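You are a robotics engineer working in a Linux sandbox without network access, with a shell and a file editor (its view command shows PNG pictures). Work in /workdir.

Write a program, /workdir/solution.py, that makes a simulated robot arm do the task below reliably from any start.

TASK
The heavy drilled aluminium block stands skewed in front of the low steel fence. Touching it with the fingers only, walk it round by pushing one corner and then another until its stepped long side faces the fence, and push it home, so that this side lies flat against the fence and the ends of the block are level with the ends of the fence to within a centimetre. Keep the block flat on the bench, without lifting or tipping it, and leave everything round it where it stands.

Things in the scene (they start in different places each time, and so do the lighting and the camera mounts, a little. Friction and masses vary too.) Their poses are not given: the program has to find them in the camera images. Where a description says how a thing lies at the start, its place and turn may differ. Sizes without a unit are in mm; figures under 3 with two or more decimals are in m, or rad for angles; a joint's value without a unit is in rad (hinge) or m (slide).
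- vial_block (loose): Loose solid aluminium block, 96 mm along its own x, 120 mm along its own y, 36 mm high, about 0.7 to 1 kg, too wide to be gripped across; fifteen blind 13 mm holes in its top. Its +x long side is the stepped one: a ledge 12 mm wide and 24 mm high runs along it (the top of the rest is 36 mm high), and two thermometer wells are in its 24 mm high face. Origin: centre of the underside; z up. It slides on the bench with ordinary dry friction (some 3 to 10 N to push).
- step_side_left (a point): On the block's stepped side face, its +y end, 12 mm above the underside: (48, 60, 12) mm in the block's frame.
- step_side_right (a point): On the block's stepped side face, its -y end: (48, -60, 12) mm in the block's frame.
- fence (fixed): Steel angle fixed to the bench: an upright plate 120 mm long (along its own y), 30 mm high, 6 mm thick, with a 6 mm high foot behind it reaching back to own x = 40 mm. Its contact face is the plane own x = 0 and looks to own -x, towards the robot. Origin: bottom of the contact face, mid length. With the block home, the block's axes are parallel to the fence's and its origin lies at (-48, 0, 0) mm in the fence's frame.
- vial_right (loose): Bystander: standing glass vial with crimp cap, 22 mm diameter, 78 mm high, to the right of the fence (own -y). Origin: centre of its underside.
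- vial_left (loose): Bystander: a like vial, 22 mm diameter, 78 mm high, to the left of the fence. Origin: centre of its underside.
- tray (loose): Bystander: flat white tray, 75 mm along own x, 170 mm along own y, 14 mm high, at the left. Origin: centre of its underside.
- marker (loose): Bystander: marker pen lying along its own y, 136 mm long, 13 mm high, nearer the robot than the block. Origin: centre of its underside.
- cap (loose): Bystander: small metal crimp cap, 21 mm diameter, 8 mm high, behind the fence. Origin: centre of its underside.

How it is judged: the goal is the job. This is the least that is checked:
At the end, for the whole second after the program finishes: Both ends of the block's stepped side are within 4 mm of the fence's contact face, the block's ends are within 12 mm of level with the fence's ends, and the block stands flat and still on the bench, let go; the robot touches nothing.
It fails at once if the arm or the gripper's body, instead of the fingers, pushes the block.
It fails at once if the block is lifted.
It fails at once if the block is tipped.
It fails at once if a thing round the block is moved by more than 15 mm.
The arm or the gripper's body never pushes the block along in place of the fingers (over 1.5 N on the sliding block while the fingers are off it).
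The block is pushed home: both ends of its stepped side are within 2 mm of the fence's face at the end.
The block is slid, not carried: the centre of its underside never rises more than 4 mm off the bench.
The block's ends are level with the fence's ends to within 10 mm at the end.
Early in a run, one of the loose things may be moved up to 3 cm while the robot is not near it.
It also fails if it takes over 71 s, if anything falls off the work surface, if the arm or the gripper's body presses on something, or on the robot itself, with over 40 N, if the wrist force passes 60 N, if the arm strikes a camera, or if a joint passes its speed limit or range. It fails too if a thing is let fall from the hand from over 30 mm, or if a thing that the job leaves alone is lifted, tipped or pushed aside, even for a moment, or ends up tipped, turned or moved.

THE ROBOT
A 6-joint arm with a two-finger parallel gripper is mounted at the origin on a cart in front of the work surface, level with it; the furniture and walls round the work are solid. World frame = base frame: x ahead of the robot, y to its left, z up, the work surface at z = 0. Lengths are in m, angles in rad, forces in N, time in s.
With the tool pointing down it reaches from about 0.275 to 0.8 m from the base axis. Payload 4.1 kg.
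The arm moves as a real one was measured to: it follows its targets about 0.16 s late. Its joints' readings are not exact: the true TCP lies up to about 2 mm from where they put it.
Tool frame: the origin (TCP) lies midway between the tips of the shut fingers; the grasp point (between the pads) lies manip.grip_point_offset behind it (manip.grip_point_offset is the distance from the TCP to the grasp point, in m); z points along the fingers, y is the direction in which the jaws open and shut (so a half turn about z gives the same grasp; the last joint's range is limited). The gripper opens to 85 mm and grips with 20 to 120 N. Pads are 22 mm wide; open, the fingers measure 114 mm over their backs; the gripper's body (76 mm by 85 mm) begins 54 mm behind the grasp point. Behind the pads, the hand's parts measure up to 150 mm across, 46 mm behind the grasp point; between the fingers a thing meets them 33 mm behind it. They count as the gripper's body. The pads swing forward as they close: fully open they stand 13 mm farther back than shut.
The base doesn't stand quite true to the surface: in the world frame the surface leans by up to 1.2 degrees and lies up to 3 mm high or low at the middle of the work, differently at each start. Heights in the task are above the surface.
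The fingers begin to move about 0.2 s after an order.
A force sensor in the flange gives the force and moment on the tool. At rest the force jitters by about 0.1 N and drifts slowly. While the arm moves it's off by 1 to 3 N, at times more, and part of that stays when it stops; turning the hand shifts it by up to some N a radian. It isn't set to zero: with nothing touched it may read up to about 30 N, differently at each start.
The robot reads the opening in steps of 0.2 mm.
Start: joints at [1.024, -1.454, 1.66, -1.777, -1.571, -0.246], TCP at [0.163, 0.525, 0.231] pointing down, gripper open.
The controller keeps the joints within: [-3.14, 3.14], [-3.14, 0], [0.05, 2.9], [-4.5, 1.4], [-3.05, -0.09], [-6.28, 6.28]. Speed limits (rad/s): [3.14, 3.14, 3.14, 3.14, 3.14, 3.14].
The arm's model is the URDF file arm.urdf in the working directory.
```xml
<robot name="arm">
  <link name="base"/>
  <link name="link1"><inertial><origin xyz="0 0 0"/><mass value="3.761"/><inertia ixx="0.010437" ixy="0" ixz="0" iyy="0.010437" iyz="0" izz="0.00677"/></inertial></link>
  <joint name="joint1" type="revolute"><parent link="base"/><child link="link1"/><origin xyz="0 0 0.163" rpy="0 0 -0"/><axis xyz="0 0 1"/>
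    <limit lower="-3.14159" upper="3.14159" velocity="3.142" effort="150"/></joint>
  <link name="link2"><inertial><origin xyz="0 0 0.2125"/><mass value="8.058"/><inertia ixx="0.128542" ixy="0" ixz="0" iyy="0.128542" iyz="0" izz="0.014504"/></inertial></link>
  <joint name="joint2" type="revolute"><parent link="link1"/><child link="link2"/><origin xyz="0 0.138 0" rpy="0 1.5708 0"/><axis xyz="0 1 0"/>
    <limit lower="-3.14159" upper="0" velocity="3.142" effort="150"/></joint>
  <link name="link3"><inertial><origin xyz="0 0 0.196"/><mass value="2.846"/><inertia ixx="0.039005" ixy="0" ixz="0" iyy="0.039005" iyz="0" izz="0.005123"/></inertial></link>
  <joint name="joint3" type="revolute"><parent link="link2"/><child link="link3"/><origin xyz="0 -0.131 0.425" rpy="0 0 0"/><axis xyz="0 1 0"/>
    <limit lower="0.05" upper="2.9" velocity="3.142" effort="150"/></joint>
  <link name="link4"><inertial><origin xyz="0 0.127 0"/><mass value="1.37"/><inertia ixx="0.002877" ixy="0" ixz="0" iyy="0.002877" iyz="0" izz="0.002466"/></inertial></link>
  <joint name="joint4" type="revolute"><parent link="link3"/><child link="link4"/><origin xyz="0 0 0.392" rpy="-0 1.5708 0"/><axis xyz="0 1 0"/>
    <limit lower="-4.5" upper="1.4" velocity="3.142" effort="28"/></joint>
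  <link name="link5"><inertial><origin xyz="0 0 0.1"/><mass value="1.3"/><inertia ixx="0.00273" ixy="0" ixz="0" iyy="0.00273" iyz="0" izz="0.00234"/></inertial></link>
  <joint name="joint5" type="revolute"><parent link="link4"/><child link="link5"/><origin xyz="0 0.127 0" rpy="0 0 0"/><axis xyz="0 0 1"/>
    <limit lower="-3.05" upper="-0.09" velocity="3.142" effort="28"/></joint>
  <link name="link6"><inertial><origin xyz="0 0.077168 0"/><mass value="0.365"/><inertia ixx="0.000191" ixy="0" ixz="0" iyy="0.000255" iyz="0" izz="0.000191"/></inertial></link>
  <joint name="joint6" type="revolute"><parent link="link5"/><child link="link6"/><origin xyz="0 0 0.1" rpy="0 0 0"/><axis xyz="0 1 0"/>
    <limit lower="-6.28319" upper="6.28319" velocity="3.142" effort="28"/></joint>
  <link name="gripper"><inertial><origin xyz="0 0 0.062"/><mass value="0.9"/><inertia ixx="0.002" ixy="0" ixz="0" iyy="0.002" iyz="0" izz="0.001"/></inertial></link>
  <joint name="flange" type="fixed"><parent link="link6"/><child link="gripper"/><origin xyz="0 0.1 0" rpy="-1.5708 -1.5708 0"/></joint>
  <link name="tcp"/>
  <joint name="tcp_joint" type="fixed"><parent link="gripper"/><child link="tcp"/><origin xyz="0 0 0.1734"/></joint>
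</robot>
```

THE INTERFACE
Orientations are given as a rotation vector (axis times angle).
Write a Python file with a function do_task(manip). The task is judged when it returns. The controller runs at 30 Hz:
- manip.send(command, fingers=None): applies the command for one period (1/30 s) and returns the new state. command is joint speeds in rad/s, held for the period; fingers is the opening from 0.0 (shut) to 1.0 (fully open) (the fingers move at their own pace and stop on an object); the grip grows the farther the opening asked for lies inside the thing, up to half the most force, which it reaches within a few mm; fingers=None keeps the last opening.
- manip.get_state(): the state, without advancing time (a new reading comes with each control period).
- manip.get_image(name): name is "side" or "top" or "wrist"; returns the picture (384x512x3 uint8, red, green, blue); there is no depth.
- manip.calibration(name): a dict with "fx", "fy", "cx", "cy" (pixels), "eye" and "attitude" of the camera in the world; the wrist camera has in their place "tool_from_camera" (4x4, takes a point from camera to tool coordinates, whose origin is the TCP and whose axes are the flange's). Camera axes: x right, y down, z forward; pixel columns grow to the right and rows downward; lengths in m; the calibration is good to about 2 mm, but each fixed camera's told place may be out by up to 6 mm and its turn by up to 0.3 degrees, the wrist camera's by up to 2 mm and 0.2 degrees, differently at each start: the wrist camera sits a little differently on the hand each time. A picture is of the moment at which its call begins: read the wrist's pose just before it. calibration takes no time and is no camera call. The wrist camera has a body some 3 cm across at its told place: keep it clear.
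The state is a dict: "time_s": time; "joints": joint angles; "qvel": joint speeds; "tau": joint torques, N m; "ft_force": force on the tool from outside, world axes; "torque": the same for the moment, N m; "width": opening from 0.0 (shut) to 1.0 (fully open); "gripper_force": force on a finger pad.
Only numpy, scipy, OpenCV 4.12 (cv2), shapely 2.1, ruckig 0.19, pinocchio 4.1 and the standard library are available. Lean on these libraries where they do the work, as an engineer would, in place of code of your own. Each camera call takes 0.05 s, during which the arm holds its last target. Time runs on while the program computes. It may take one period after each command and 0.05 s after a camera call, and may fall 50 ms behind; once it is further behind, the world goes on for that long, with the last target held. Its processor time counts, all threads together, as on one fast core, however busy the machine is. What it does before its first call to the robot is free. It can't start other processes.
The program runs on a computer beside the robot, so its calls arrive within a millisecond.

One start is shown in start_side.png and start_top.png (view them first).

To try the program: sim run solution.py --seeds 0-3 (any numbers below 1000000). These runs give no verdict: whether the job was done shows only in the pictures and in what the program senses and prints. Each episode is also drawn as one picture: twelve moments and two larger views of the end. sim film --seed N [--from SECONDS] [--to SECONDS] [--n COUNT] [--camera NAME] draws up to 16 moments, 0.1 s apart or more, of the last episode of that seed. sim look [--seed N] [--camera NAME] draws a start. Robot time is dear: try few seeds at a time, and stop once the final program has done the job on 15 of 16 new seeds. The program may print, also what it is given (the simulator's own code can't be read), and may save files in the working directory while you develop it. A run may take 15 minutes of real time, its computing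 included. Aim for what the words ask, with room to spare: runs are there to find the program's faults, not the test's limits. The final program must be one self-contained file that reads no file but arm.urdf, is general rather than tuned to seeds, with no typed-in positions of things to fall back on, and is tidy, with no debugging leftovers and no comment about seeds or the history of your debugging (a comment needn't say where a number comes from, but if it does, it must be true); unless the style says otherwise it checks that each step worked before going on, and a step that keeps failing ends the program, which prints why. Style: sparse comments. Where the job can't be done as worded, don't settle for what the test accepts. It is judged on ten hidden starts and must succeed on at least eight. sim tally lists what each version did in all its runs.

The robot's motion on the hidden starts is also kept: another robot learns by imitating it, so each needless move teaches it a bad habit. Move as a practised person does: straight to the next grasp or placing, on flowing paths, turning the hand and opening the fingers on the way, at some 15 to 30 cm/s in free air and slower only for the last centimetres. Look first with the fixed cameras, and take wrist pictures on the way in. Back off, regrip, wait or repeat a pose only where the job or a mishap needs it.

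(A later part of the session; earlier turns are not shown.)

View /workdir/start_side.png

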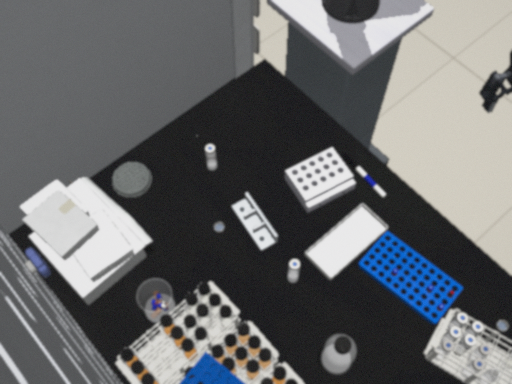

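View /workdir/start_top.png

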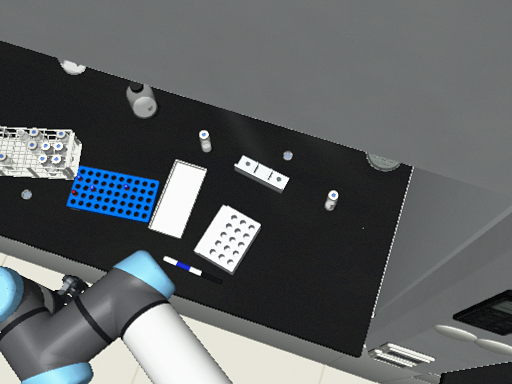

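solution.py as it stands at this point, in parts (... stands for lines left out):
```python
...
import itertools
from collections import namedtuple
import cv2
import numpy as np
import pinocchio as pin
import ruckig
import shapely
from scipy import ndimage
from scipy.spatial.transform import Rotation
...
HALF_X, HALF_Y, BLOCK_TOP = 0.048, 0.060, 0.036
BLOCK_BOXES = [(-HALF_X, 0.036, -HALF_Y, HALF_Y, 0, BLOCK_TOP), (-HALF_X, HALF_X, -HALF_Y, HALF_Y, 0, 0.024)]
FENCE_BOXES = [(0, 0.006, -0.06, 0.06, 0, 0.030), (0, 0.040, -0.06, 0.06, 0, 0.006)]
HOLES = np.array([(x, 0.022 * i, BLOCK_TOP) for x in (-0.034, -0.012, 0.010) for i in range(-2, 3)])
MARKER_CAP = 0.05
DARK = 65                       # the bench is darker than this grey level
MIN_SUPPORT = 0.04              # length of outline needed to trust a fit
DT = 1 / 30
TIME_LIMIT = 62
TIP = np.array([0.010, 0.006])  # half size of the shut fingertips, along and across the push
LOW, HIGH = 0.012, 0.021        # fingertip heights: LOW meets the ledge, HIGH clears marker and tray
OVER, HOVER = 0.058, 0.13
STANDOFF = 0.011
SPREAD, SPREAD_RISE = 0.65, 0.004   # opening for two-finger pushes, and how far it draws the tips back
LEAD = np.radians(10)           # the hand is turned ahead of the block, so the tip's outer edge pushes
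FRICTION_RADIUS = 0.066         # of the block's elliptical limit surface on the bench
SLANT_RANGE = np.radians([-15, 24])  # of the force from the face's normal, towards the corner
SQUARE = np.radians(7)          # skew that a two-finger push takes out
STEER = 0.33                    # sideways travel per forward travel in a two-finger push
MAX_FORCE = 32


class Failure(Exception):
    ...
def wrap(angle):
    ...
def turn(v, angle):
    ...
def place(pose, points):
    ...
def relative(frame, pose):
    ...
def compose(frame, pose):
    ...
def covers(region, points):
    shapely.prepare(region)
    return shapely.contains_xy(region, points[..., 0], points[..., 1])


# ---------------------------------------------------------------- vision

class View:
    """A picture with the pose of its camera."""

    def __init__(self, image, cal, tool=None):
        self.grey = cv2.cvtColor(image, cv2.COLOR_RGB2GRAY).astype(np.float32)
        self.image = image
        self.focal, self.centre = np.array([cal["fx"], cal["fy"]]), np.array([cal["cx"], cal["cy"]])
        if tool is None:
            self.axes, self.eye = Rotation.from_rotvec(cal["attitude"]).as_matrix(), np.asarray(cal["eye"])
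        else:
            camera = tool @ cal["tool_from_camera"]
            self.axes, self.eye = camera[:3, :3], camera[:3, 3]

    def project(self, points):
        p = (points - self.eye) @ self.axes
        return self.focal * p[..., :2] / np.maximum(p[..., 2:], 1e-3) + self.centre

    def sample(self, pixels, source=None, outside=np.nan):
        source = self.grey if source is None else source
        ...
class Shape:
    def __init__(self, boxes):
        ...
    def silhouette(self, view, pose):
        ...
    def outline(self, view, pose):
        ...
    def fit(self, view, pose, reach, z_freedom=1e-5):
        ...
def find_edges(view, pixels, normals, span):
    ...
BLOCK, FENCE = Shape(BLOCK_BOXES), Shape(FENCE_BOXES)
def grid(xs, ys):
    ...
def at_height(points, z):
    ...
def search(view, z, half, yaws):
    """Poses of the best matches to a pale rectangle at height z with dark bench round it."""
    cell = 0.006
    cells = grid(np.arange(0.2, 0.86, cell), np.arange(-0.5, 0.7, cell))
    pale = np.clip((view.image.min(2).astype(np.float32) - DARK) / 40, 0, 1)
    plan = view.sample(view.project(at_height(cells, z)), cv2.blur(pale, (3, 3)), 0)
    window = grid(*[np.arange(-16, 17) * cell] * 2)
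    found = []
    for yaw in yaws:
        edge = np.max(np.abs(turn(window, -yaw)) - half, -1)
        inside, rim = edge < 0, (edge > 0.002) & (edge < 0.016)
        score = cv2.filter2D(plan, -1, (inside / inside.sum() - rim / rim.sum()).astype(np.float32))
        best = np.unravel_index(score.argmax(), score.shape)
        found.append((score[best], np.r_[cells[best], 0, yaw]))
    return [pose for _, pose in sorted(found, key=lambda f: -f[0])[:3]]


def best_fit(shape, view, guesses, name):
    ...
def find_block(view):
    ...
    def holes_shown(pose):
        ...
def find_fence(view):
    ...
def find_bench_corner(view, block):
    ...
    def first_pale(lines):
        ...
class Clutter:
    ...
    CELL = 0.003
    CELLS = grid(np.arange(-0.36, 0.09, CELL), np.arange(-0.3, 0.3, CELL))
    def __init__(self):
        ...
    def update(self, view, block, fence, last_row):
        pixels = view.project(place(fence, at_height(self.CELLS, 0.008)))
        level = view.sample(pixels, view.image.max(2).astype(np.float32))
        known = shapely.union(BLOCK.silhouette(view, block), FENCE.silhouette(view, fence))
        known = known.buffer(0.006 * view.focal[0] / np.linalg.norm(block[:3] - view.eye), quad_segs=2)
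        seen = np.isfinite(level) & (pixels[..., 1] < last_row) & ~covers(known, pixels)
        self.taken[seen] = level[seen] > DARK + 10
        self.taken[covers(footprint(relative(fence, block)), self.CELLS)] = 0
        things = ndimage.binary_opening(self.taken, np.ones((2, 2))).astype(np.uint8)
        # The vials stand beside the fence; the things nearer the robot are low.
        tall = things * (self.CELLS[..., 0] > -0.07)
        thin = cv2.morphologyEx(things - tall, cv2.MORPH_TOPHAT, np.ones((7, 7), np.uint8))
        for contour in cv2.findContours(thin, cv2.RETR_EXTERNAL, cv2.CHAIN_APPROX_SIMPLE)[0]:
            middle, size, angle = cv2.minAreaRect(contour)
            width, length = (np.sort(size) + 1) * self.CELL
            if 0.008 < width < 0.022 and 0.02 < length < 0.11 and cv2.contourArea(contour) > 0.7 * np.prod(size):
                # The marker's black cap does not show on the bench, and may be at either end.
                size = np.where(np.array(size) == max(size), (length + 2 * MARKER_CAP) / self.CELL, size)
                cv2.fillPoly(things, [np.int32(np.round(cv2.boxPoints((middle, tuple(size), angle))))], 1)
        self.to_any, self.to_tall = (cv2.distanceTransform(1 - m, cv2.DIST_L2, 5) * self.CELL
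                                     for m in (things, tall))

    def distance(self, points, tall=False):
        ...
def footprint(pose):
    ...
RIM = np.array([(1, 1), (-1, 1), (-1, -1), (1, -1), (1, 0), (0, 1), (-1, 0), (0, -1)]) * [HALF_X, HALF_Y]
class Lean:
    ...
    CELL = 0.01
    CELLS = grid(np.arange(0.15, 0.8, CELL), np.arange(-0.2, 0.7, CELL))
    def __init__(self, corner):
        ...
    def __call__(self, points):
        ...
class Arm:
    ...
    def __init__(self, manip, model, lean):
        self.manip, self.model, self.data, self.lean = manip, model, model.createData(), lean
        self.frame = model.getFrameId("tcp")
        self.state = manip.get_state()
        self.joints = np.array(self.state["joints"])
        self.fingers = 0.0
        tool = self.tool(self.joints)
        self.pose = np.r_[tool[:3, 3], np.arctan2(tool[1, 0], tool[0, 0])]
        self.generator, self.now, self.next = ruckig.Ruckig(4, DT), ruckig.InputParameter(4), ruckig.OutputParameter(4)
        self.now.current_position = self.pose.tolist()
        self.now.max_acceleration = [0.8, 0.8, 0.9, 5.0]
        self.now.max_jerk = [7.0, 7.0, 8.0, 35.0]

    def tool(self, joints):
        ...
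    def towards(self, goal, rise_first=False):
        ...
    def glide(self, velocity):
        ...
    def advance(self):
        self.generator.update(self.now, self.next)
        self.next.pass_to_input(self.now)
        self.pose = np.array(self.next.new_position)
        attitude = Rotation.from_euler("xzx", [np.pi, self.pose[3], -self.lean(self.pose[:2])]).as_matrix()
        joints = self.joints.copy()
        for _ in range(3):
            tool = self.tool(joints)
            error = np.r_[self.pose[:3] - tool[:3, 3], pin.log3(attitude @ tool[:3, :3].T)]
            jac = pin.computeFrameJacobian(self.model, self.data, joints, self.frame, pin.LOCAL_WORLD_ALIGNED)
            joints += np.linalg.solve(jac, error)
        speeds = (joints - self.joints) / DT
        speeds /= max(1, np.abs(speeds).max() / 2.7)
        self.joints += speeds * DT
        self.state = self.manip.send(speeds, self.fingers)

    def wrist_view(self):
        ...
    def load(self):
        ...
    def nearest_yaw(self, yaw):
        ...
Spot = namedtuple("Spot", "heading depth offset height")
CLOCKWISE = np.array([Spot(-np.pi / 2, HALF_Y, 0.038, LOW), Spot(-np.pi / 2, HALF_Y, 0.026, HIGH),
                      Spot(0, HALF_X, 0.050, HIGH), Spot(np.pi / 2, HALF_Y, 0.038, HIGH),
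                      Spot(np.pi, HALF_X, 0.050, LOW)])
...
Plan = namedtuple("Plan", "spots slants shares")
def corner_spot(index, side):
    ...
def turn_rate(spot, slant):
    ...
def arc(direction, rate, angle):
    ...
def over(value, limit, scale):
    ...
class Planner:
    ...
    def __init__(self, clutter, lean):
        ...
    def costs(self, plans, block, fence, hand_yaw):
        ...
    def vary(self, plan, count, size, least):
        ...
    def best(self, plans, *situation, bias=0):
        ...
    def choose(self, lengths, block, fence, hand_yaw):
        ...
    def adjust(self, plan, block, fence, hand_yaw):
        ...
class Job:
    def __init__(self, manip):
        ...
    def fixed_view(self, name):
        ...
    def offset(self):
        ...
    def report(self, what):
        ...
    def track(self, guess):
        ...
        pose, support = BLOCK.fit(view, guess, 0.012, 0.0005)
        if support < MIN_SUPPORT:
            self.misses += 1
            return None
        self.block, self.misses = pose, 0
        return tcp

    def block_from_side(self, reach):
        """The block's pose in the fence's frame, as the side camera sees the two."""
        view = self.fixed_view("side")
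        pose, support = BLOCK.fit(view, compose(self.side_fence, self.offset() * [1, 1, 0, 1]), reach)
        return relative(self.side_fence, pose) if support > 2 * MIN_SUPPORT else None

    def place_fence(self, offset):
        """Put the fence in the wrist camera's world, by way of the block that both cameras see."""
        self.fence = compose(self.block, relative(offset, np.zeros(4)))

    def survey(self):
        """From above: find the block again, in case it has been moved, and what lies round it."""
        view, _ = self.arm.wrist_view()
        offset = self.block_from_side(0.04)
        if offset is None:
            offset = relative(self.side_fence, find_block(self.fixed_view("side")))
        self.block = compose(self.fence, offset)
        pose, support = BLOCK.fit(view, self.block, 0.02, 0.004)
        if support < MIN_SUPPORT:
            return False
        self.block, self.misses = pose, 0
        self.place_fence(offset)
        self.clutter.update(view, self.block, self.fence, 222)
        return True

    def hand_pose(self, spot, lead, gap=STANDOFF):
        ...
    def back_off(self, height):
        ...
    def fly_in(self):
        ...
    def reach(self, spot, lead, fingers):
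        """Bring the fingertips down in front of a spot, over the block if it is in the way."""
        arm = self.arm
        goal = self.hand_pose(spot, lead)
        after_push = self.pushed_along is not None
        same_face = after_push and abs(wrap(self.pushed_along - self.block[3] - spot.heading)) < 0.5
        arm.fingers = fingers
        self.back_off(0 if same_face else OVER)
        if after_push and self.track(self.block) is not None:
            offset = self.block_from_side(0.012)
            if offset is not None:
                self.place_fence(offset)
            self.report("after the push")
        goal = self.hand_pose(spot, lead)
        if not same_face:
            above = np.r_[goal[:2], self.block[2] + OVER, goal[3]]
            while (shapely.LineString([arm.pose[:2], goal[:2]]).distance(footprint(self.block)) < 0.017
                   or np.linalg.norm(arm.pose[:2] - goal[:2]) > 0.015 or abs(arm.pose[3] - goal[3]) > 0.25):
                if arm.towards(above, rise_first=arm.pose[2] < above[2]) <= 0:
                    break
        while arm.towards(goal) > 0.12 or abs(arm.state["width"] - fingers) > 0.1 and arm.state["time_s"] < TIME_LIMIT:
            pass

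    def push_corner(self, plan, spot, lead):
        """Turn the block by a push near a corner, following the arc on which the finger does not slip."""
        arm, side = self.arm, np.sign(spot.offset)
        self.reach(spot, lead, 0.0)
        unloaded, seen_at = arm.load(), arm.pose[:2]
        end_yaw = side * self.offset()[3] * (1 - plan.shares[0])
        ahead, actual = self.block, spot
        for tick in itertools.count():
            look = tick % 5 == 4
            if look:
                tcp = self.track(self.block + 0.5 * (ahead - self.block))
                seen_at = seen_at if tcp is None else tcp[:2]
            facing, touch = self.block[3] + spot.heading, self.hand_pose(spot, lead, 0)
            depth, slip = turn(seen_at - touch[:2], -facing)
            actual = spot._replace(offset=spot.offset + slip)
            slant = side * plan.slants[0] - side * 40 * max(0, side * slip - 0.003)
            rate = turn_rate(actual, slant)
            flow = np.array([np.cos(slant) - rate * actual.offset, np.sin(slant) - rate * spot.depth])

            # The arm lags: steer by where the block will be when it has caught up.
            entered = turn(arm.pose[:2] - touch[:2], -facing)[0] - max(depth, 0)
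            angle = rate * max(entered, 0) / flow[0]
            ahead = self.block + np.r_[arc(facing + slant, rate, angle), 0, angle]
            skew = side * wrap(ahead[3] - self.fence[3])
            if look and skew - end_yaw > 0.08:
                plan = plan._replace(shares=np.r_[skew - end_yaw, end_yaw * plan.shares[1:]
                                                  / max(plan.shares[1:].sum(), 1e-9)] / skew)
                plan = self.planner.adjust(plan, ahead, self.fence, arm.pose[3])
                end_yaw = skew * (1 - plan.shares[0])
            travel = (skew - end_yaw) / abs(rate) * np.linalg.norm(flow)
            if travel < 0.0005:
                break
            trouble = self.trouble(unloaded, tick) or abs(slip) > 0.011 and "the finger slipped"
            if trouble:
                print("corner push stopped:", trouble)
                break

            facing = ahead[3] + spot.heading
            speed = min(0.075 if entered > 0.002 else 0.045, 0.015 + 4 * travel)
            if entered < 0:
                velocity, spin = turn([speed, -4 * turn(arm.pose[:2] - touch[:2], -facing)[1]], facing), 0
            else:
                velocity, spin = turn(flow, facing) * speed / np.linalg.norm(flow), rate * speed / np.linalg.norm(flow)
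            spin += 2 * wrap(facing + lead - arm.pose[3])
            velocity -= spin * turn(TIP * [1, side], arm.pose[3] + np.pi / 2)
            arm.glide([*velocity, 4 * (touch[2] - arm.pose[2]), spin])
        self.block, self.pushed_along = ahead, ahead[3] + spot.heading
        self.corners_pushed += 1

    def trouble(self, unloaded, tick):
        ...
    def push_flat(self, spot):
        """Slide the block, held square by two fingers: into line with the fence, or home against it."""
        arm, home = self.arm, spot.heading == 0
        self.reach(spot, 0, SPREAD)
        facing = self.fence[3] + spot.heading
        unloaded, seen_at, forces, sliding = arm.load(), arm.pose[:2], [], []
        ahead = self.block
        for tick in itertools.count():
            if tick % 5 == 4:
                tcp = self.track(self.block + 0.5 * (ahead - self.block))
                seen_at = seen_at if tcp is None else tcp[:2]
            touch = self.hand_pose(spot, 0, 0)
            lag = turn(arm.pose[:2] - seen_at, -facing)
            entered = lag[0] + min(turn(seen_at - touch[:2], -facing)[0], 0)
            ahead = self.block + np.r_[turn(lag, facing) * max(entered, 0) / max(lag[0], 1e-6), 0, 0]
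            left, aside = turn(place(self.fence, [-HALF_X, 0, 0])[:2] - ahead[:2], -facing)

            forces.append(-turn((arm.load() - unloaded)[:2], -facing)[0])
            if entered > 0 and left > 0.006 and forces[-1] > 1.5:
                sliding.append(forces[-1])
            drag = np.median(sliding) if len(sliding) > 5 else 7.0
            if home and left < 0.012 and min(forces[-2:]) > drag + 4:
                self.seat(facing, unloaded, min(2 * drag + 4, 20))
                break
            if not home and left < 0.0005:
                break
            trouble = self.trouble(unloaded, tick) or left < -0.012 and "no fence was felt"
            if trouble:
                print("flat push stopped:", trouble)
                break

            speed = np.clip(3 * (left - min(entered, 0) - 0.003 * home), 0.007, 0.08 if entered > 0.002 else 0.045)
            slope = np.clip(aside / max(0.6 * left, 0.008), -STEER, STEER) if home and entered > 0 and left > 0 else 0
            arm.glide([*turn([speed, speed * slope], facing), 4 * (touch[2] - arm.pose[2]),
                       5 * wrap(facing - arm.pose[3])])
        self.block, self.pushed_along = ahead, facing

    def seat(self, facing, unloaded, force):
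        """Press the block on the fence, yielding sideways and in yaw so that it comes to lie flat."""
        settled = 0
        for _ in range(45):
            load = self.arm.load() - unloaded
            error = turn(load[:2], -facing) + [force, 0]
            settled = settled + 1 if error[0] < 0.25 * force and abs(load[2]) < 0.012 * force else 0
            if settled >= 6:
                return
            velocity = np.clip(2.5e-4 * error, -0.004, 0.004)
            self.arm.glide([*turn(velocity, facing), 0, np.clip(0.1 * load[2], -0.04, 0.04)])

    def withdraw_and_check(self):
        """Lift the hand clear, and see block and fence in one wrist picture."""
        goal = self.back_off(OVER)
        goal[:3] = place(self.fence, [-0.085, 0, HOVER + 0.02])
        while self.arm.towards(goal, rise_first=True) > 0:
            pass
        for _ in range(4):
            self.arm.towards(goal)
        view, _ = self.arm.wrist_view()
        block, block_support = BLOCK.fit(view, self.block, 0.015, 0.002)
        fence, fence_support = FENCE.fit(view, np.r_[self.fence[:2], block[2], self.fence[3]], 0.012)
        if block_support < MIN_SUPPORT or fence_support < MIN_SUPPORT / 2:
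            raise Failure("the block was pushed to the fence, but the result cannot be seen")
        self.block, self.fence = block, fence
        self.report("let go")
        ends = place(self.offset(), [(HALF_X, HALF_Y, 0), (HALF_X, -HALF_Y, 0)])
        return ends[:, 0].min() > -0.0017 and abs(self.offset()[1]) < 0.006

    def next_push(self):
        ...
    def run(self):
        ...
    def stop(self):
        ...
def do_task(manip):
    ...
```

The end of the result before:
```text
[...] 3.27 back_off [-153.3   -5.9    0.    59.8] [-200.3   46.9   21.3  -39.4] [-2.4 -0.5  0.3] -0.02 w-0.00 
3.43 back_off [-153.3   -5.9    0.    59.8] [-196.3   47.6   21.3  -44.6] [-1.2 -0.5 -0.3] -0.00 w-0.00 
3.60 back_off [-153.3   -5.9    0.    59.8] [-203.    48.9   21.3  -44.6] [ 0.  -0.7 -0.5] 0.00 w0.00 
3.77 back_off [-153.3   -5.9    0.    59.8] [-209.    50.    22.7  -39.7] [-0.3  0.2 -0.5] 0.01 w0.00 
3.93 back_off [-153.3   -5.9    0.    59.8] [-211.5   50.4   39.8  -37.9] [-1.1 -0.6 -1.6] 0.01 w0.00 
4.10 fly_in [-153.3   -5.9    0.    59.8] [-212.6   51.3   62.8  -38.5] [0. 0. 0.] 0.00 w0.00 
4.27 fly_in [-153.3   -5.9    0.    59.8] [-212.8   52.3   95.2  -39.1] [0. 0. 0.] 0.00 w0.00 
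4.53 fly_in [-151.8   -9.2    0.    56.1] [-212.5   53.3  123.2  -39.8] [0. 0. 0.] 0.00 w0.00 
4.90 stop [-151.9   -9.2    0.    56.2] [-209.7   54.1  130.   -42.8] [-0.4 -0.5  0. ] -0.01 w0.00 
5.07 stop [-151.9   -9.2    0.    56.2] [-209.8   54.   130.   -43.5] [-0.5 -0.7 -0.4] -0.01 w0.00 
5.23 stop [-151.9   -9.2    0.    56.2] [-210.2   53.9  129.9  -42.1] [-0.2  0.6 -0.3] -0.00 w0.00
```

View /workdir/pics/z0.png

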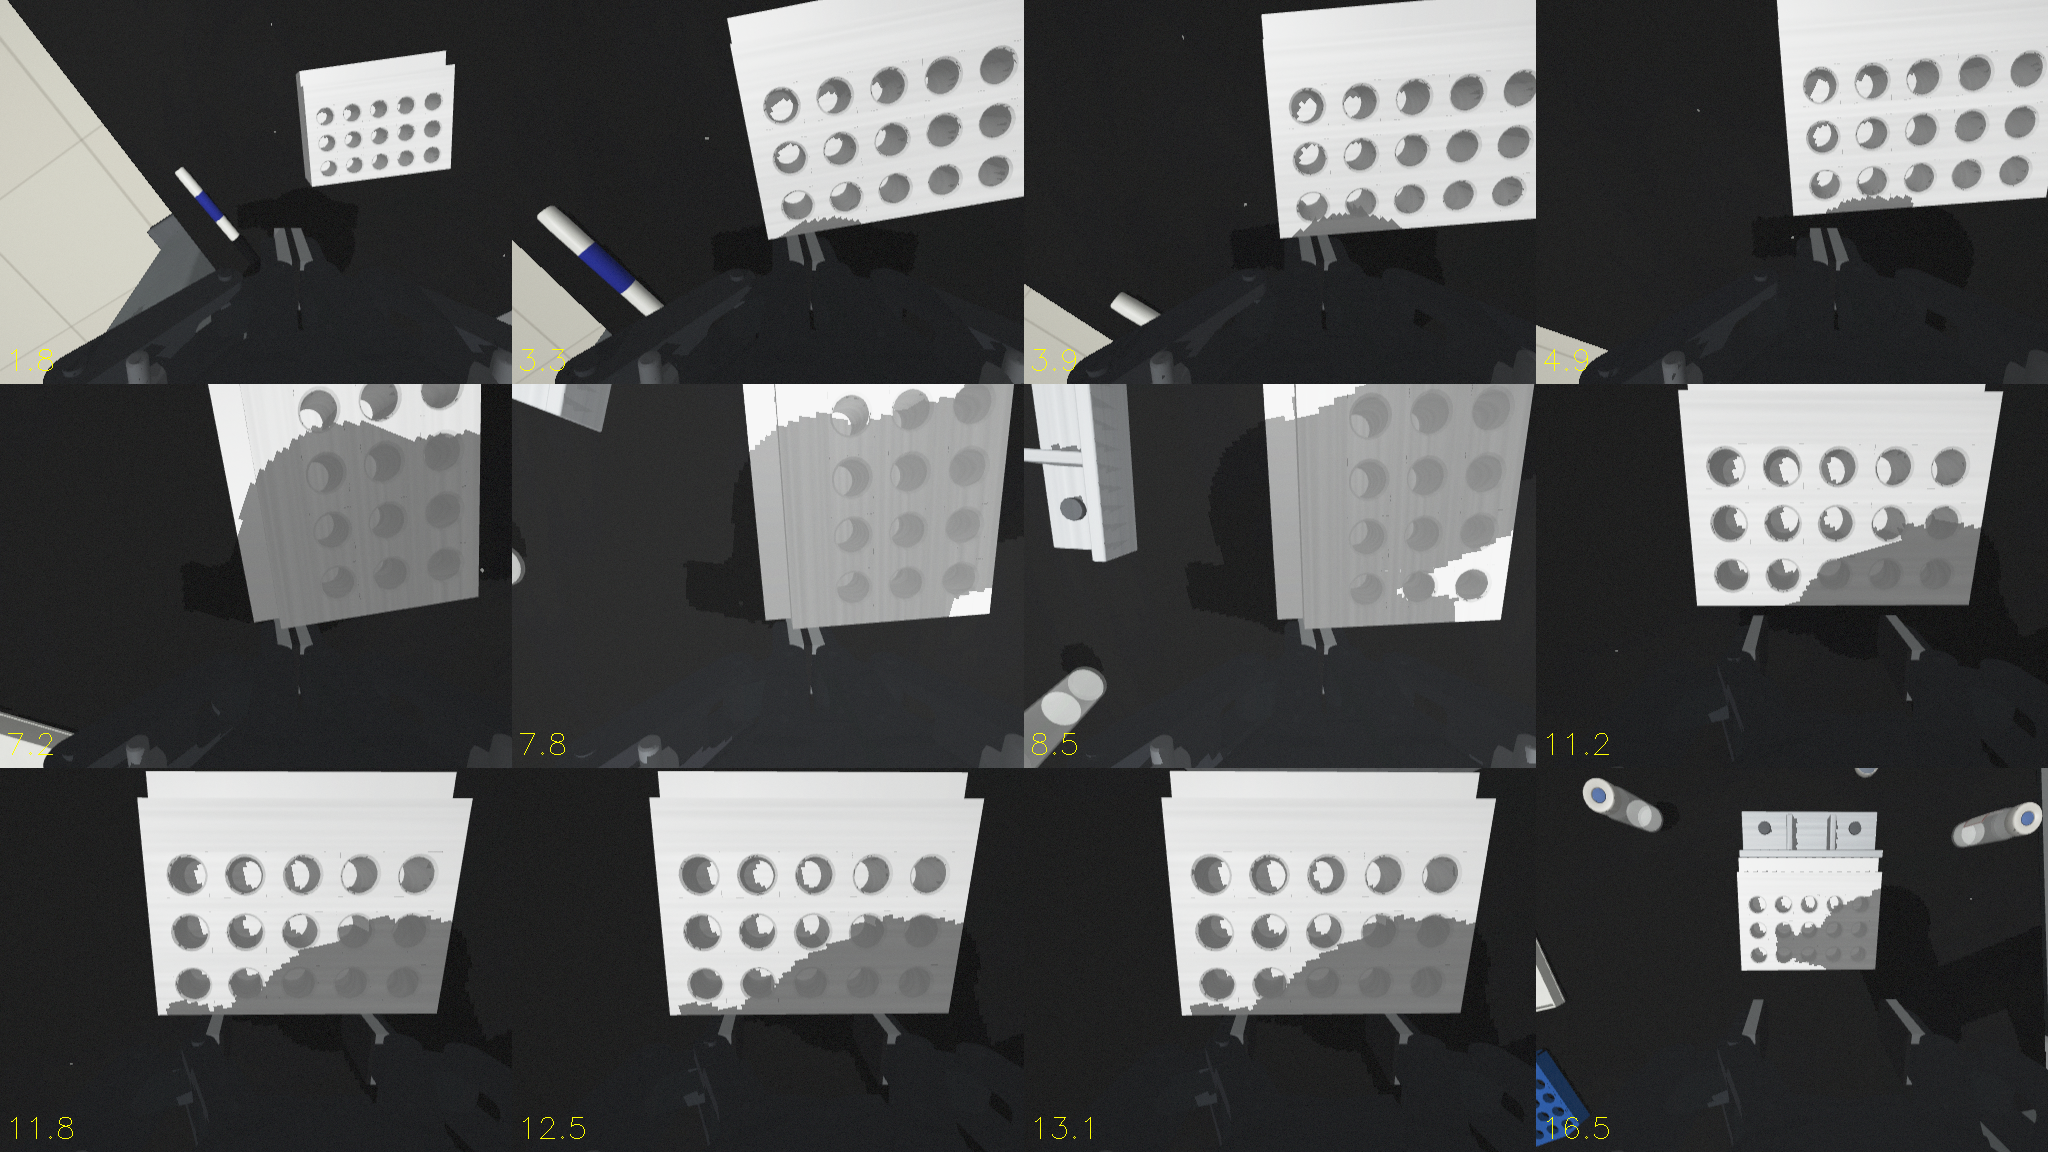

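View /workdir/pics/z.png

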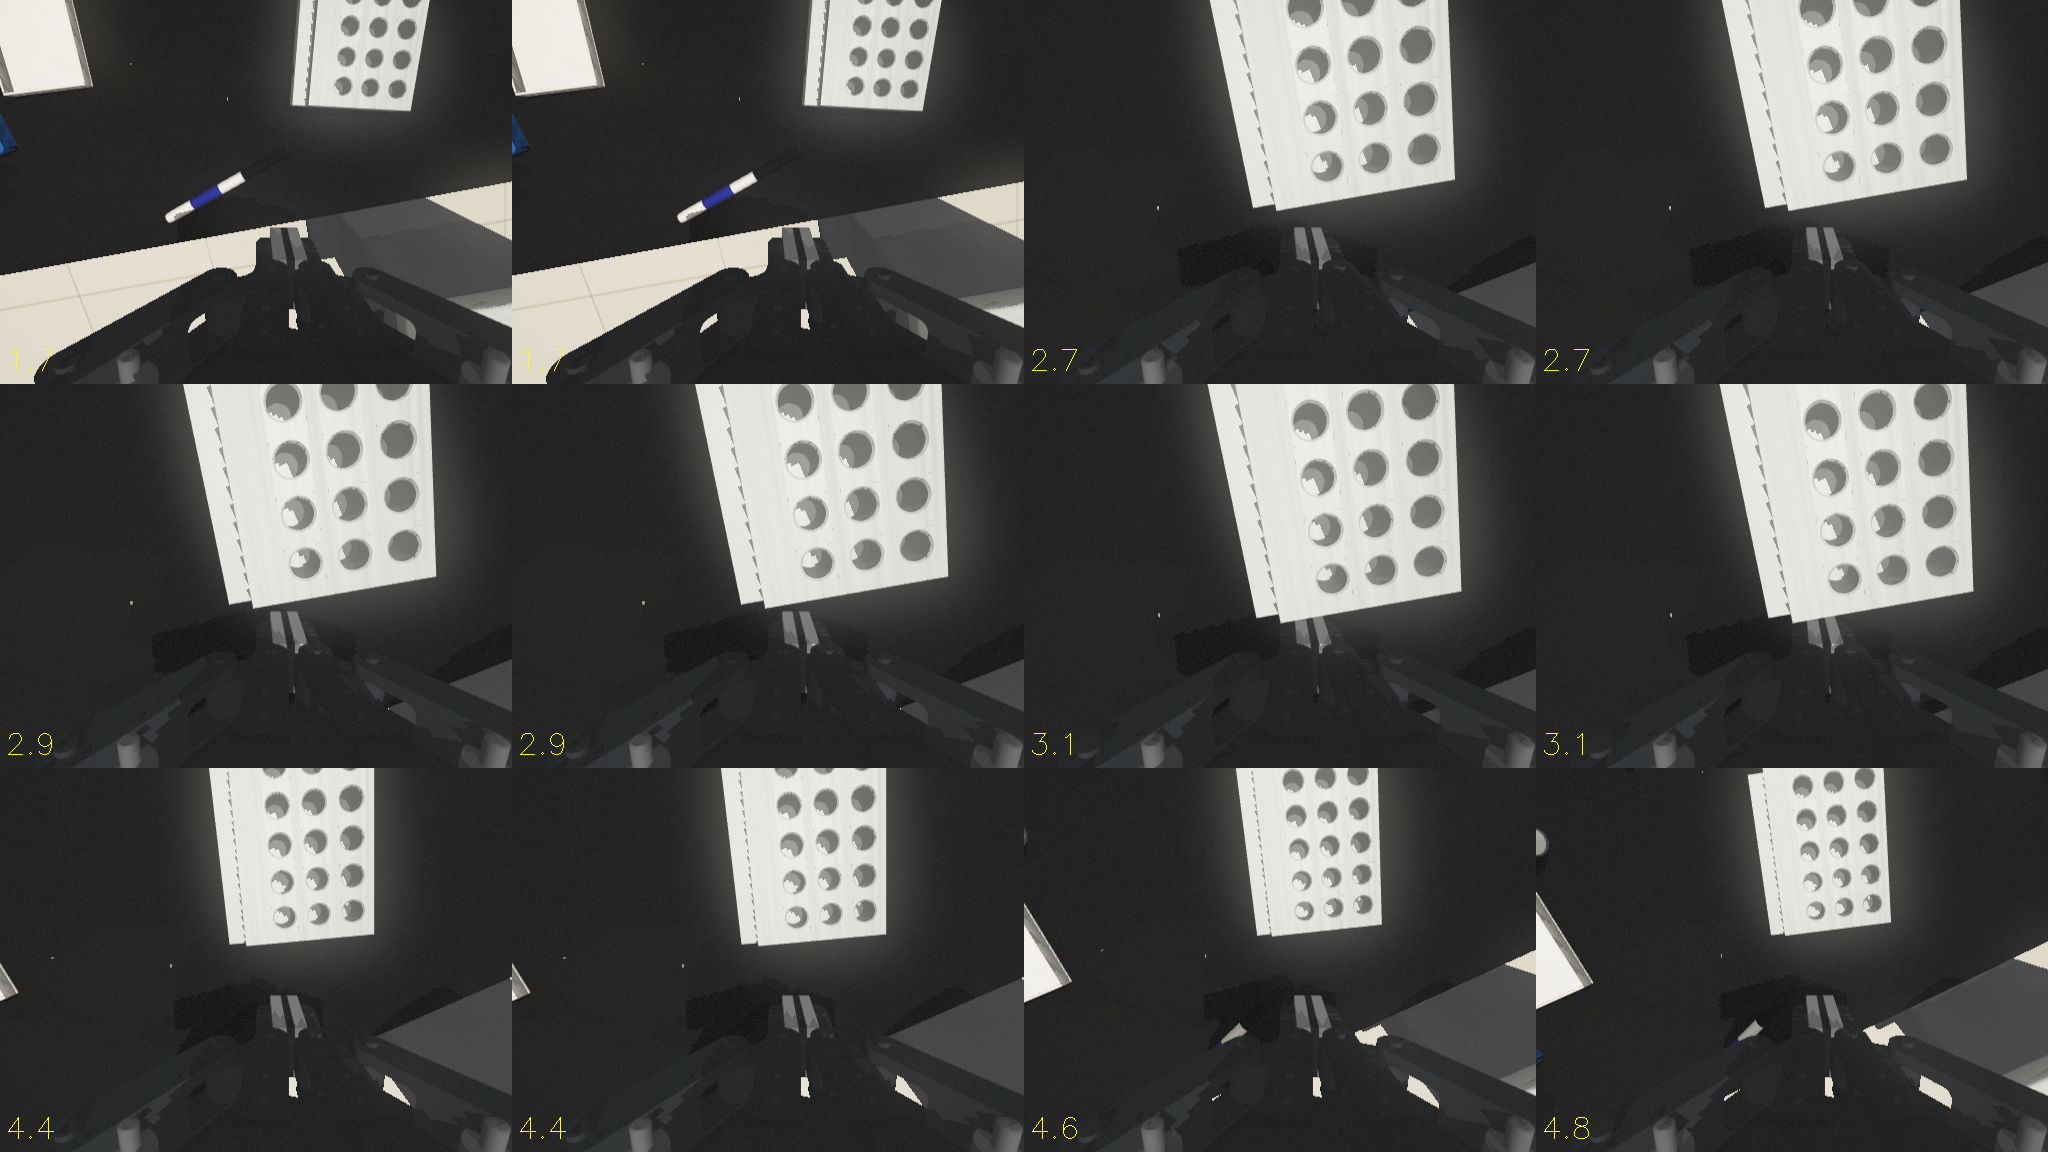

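```bash
cd /workdir; python3 - <<'E'
import pickle,cv2,numpy as np
np.set_printoptions(linewidth=220,precision=2,suppress=True)
S,P,cal=pickle.load(open('data/r44357.pkl','rb'))
w=[p[2] for p in P if p[0]=='wrist']
g=cv2.cvtColor(w[1],cv2.COLOR_RGB2GRAY).astype('f4')
print(g[100,410:512:3]);print(g[100,120:235:3])
g0=cv2.cvtColor(w[0],cv2.COLOR_RGB2GRAY).astype('f4');print(g0[98:130,350]);print(g0[60,280:315])
m=cv2.erode((g<110).astype('u1'),np.ones((5,5)))>0;m[205:]=0;m[:190,260:430]=0
for gam in (1,2.2):
 G=(g/255)**gam
 for sg in (10,15,20,25,30,40):
  b=cv2.GaussianBlur(np.maximum(G-(150/255)**gam,0),(0,0),sg);A=np.c_[b[m],np.ones(m.sum())];c=np.linalg.lstsq(A,G[m])[0];print(gam,sg,c,np.std(np.maximum(A@c,0)**(1/gam)*255-g[m]))
for i in range(10):
  d=pickle.load(open(f'data/s{i}.pkl','rb'));print(i,[np.percentile(d[n][0].mean(2),[10,20,99]) for n in('top','side','wrist')])
E
```

```text
[131. 187. 219. 217. 223. 223.  75.  68.  70.  66.  64.  62.  63.  63.  56.  54.  51.  49.  50.  48.  46.  42.  43.  38.  39.  37.  41.  41.  37.  37.  36.  33.  34.  32.]
[ 39.  37.  35.  36.  37.  35.  33.  35.  37.  40.  35.  39.  44.  42.  42.  40.  47.  46.  48.  45.  52.  54.  61.  58.  61.  62.  69.  68.  73. 230. 230. 230. 230. 232. 230. 232. 233. 198. 230.]
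[227. 225. 225. 227. 225. 225. 223. 223. 223. 180. 113.  78.  68.  68.  68.  63.  66.  65.  65.  66.  62.  64.  66.  62.  64.  61.  61.  64.  61.  56.  62.  57.]
[ 60.  61.  59.  60.  63.  61.  65.  63.  65.  64.  62.  63.  63. 103. 104. 137. 229. 229. 228. 227. 229. 229. 229. 229. 228. 229. 229. 229. 143. 144. 119. 111. 160. 228. 229.]
1 10 [1.51 0.15] 6.281417373682353
1 15 [1.33 0.15] 5.011007140204135
1 20 [1.24 0.15] 4.247167204275523
1 25 [1.17 0.14] 3.9455118043600006
1 30 [1.1  0.14] 3.9535806869138503
1 40 [1.01 0.14] 4.388265670961062
2.2 10 [0.32 0.02] 5.977214267874272
2.2 15 [0.27 0.02] 4.647809345564282
2.2 20 [0.25 0.01] 3.9202346364652327
2.2 25 [0.23 0.01] 3.741507591584373
2.2 30 [0.22 0.01] 3.904017355116069
2.2 40 [0.2  0.01] 4.597636879622585
0 [array([ 30.  ,  31.67, 252.33]), array([ 33.67,  36.  , 235.33]), array([ 31.33,  33.67, 202.  ])]
1 [array([ 28.,  30., 250.]), array([ 33.33,  35.67, 239.  ]), array([ 35.33,  38.  , 227.67])]
2 [array([ 26.67,  28.67, 252.  ]), array([ 33.33,  35.67, 240.67]), array([ 31.67,  35.33, 218.67])]
3 [array([ 30.67,  32.67, 252.67]), array([ 33.  ,  35.33, 236.67]), array([ 34.67,  37.  , 226.  ])]
4 [array([ 30.67,  32.67, 253.  ]), array([ 40.  ,  44.67, 230.33]), array([ 34.67,  39.  , 225.33])]
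5 [array([ 28.  ,  30.  , 250.33]), array([ 31.  ,  33.33, 233.  ]), array([ 29.  ,  35.33, 245.  ])]
6 [array([ 32.67,  40.  , 249.  ]), array([ 31.67,  34.  , 233.67]), array([ 29.67,  33.33, 212.  ])]
7 [array([ 27.,  29., 252.]), array([ 34.,  41., 236.]), array([ 27.,  31., 220.])]
8 [array([ 27.  ,  29.  , 250.33]), array([ 40.  ,  45.  , 231.33]), array([ 32.67,  37.33, 232.  ])]
9 [array([ 25.67,  27.67, 250.67]), array([ 41.33,  46.33, 237.  ]), array([ 33.33,  38.  , 224.  ])]
```

```bash
cd /workdir; cat > dev/ed.py <<'E'
s=open('solution.py').read()
def rep(a,b):
    global s
    assert s.count(a)==1,(s.count(a),a)
    s=s.replace(a,b)
def span(a,b,new):
    global s
    i=s.index(a);j=s.index(b,i);s=s[:i]+new+s[j:]
def save(): open('solution.py','w').write(s)
E
python3 - <<'E'
exec(open('dev/ed.py').read())
rep('''        self.grey = cv2.cvtColor(image, cv2.COLOR_RGB2GRAY).astype(np.float32)
        self.image = image
''','''        grey = cv2.cvtColor(image, cv2.COLOR_RGB2GRAY)
        self.image, self.glare = image, estimate_glare(grey)
        self.grey = self.without_glare(grey)
''')
rep('''    def project(self, points):''','''    def without_glare(self, channel):
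        return 255 * np.maximum(LINEAR[channel] - self.glare, LINEAR[DARK // 3]) ** np.float32(1 / GAMMA)

    def project(self, points):''')
rep('''class View:''','''GAMMA = 2.2
LINEAR = np.linspace(0, 1, 256, dtype=np.float32) ** np.float32(GAMMA)


def estimate_glare(grey):
    """The halo that bright things cast in a picture, in linear light, scaled to match the dark areas."""
    small = cv2.resize(grey, None, fx=0.25, fy=0.25, interpolation=cv2.INTER_AREA)
    halo = cv2.GaussianBlur(np.maximum(LINEAR[small] - 0.3, 0), (0, 0), 6)
    dark = cv2.dilate(small, np.ones((3, 3), np.uint8)) < 105
    near = dark & (halo > 0.04)
    if near.sum() < 20:
        return np.float32(0)
    gain = np.median((LINEAR[small[near]] - np.median(LINEAR[small[dark]])) / halo[near])
    return cv2.resize(halo * np.float32(np.clip(gain, 0, 0.5)), grey.shape[::-1])


class View:''')
rep("(view.image.min(2).astype(np.float32) - DARK)","(view.without_glare(view.image.min(2)) - DARK)")
rep("view.image.max(2).astype(np.float32)","view.without_glare(view.image.max(2))")
rep("FRICTION_RADIUS = 0.066","FRICTION_RADIUS = 0.052")
rep("0.2, 1.9]","0.2, 2.4]");rep("0.9, 5.0]","0.9, 7.0]");rep("8.0, 35.0]","8.0, 50.0]");rep("max() / 2.7","max() / 2.85")
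span("    def block_from_side","    def place_fence",'''    def offset_from_side(self, view):
        """The block's pose in the fence's frame as the side camera sees the two, if it is as expected."""
        expected = compose(self.side_fence, self.offset() * [1, 1, 0, 1])
        pose, support = BLOCK.fit(view, expected, 0.012)
        if support > 2 * MIN_SUPPORT and np.linalg.norm(pose[:2] - expected[:2]) < 0.01:
            return relative(self.side_fence, pose)
        return None

''')
rep('''        offset = self.block_from_side(0.04)
        if offset is None:
            offset = relative(self.side_fence, find_block(self.fixed_view("side")))
''','''        side = self.fixed_view("side")
        offset = self.offset_from_side(side)
        if offset is None:
            offset = relative(self.side_fence, find_block(side))
''')
span("        goal = self.hand_pose(spot, lead)\n        after_push","    def push_corner",'''        same_face = self.pushed_along is not None and abs(wrap(self.pushed_along - self.block[3] - spot.heading)) < 0.5
        arm.fingers = fingers
        self.back_off(0 if same_face else OVER)
        above = self.hand_pose(spot, lead)
        above[2] = self.block[2] + OVER
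        while not same_face and arm.towards(above, rise_first=arm.pose[2] < above[2]) > 0.2:
            pass
        if self.track(self.block) is not None and fingers and self.offset()[0] < -HALF_X - 0.01:
            offset = self.offset_from_side(self.fixed_view("side"))
            if offset is not None:
                self.place_fence(offset)
        goal = self.hand_pose(spot, lead)
        while arm.towards(goal) > 0.12:
            pass
        for _ in range(30):
            if abs(arm.state["width"] - fingers) < 0.1:
                return self.report("about to push")
            arm.towards(goal)
        raise Failure("the fingers do not move as ordered")

''')
rep("speed = min(0.075 if entered > 0.002 else 0.045, 0.015 + 4 * travel)","speed = min(0.09 if entered > 0.002 else 0.045, 0.012 + 4 * travel)")
rep("0.007, 0.08 if entered","0.007, 0.09 if entered")
rep("np.clip(3 * (left - min(entered, 0) - 0.003 * home)","np.clip(4 * (left - min(entered, 0) - 0.003 * home)")
span("            settled = settled + 1 if","    def withdraw_and",'''            even = abs(load[2]) < 0.018 * force and abs(error[1]) < 0.45 * force
            settled = settled + 1 if even and error[0] < 0.25 * force else 0
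            if settled >= 4:
                return
            spin = np.clip(0.05 * load[2], -0.03, 0.03)
            velocity = np.clip(1.5e-4 * error, -0.003, 0.003) - [0, spin * (2 * HALF_X + TIP[0])]
            self.arm.glide([*turn(velocity, facing), 0, spin])

''')
save()
E
python3 dev/t2.py | head -10; cat solution.py dev/tail.py > dev/run.py; sim run dev/run.py --seeds 1,5,8
```

```text
0 [-144.4   29.2    0.    78.5] [291.9  -8.2] [-10.2   4.9  -0.  360. ] [2 0] [0.5 4.9] [23.5 54.9] [3.7] 0.19 0.030
1 [-155.4   -6.3    0.    63.1] [284.4   0.6] [ 1.5 -9.5  0.   0.7] [1 2] [19.8  7.2] [25.5 37.6] [4.4] 0.20 0.031
2 [-150.2   14.5    0.    46.2] [291.9  -6. ] [  5.2   7.1   0.  360.3] [0 2] [1.1 1. ] [20.6 25.6] [3.8] 0.18 0.035
3 [-163.    -4.9   -0.    50.8] [287.7 -10.3] [  1.3   5.1   0.  359.9] [2 0] [3.7 3. ] [37.5 13.3] [3.7] 0.18 0.036
4 [-147.5   -8.     0.    51.1] [282.8  -6.1] [  3.8  -2.7   0.  360.4] [2 0] [6.9 6.4] [38.2 12.9] [3.8] 0.19 0.026
5 [-162.3   -9.3    0.    45.5] [286.   -6.2] [  1.8  -0.9   0.  361.2] [2 3] [-6.9 18.5] [33.  12.6] [4.7] 0.20 0.037
6 [-139.7    9.9    0.    58.8] [289.6  -8.4] [-0.7  6.3  0.   0.3] [0 2] [2.8 1.1] [25.3 33.5] [3.7] 0.19 0.027
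7 [-158.1   25.8    0.    83.3] [289.4  -5.2] [-3.3 -1.2  0.   0.2] [2 0] [-3.3  7.3] [23.8 59.5] [3.8] 0.20 0.036
8 [-142.6   -7.2    0.    61.1] [287.5  -9. ] [ -6.3  -7.5  -0.  360.2] [0 2] [19.   7.8] [24.2 36.9] [4.5] 0.19 0.030
9 [-159.1  -29.7    0.    90. ] [295.5  -5.7] [-5.2  2.2 -0.   0.7] [0 2] [18.5  9.2] [33. 57.] [5.] 0.22 0.029
seed 1: ran (15.56 s, 0.16 s of it while the program computed)
  peaks (forces smoothed over 0.04 s; joint_speed as a share of its limit): {'wrist_N': 26.54, 'joint_speed': 0.74}
  printed:
    0.3 s, start: block 107.4 mm short of home, -6.3 mm aside, skewed 63.1 deg
    1.7 s, seen from the wrist: block 110.5 mm short of home, -5.5 mm aside, skewed 63.1 deg
    2.8 s, about to push: block 111.0 mm short of home, -5.2 mm aside, skewed 63.0 deg
    6.0 s, about to push: block 93.8 mm short of home, -14.5 mm aside, skewed 37.4 deg
    8.6 s, about to push: block 68.3 mm short of home, -4.5 mm aside, skewed -0.5 deg
    13.8 s, let go: block -0.7 mm short of home, 0.6 mm aside, skewed 0.1 deg
    done: the block is home
    log 44357
seed 5: ran (11.88 s, 0.17 s of it while the program computed)
  peaks (forces smoothed over 0.04 s; joint_speed as a share of its limit): {'wrist_N': 26.53, 'joint_speed': 0.26}
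  printed:
    0.3 s, start: block 114.3 mm short of home, -9.3 mm aside, skewed 45.5 deg
    1.5 s, seen from the wrist: block 114.4 mm short of home, -8.4 mm aside, skewed 45.7 deg
    2.6 s, about to push: block 114.5 mm short of home, -8.9 mm aside, skewed 45.7 deg
    5.4 s, about to push: block 77.4 mm short of home, 1.8 mm aside, skewed 0.9 deg
    10.2 s, let go: block 0.2 mm short of home, -0.8 mm aside, skewed 0.5 deg
    done: the block is home
    log 3527
seed 8: ran (14.97 s, 0.12 s of it while the program computed)
  peaks (forces smoothed over 0.04 s; joint_speed as a share of its limit): {'wrist_N': 28.06, 'joint_speed': 0.74}
  printed:
    0.2 s, start: block 94.6 mm short of home, -7.2 mm aside, skewed 61.1 deg
    1.7 s, seen from the wrist: block 97.1 mm short of home, -7.9 mm aside, skewed 61.4 deg
    2.8 s, about to push: block 96.2 mm short of home, -4.5 mm aside, skewed 61.5 deg
    6.1 s, about to push: block 81.7 mm short of home, -13.2 mm aside, skewed 35.7 deg
    8.7 s, about to push: block 58.0 mm short of home, -7.9 mm aside, skewed -0.5 deg
    13.2 s, let go: block -0.1 mm short of home, 0.2 mm aside, skewed -0.3 deg
    done: the block is home
    log 77558
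seed 1 drawn, picture: /workdir/pics/film_16_1.png
seed 5 drawn, picture: /workdir/pics/film_16_5.png
seed 8 drawn, picture: /workdir/pics/film_16_8.png
3 run
```

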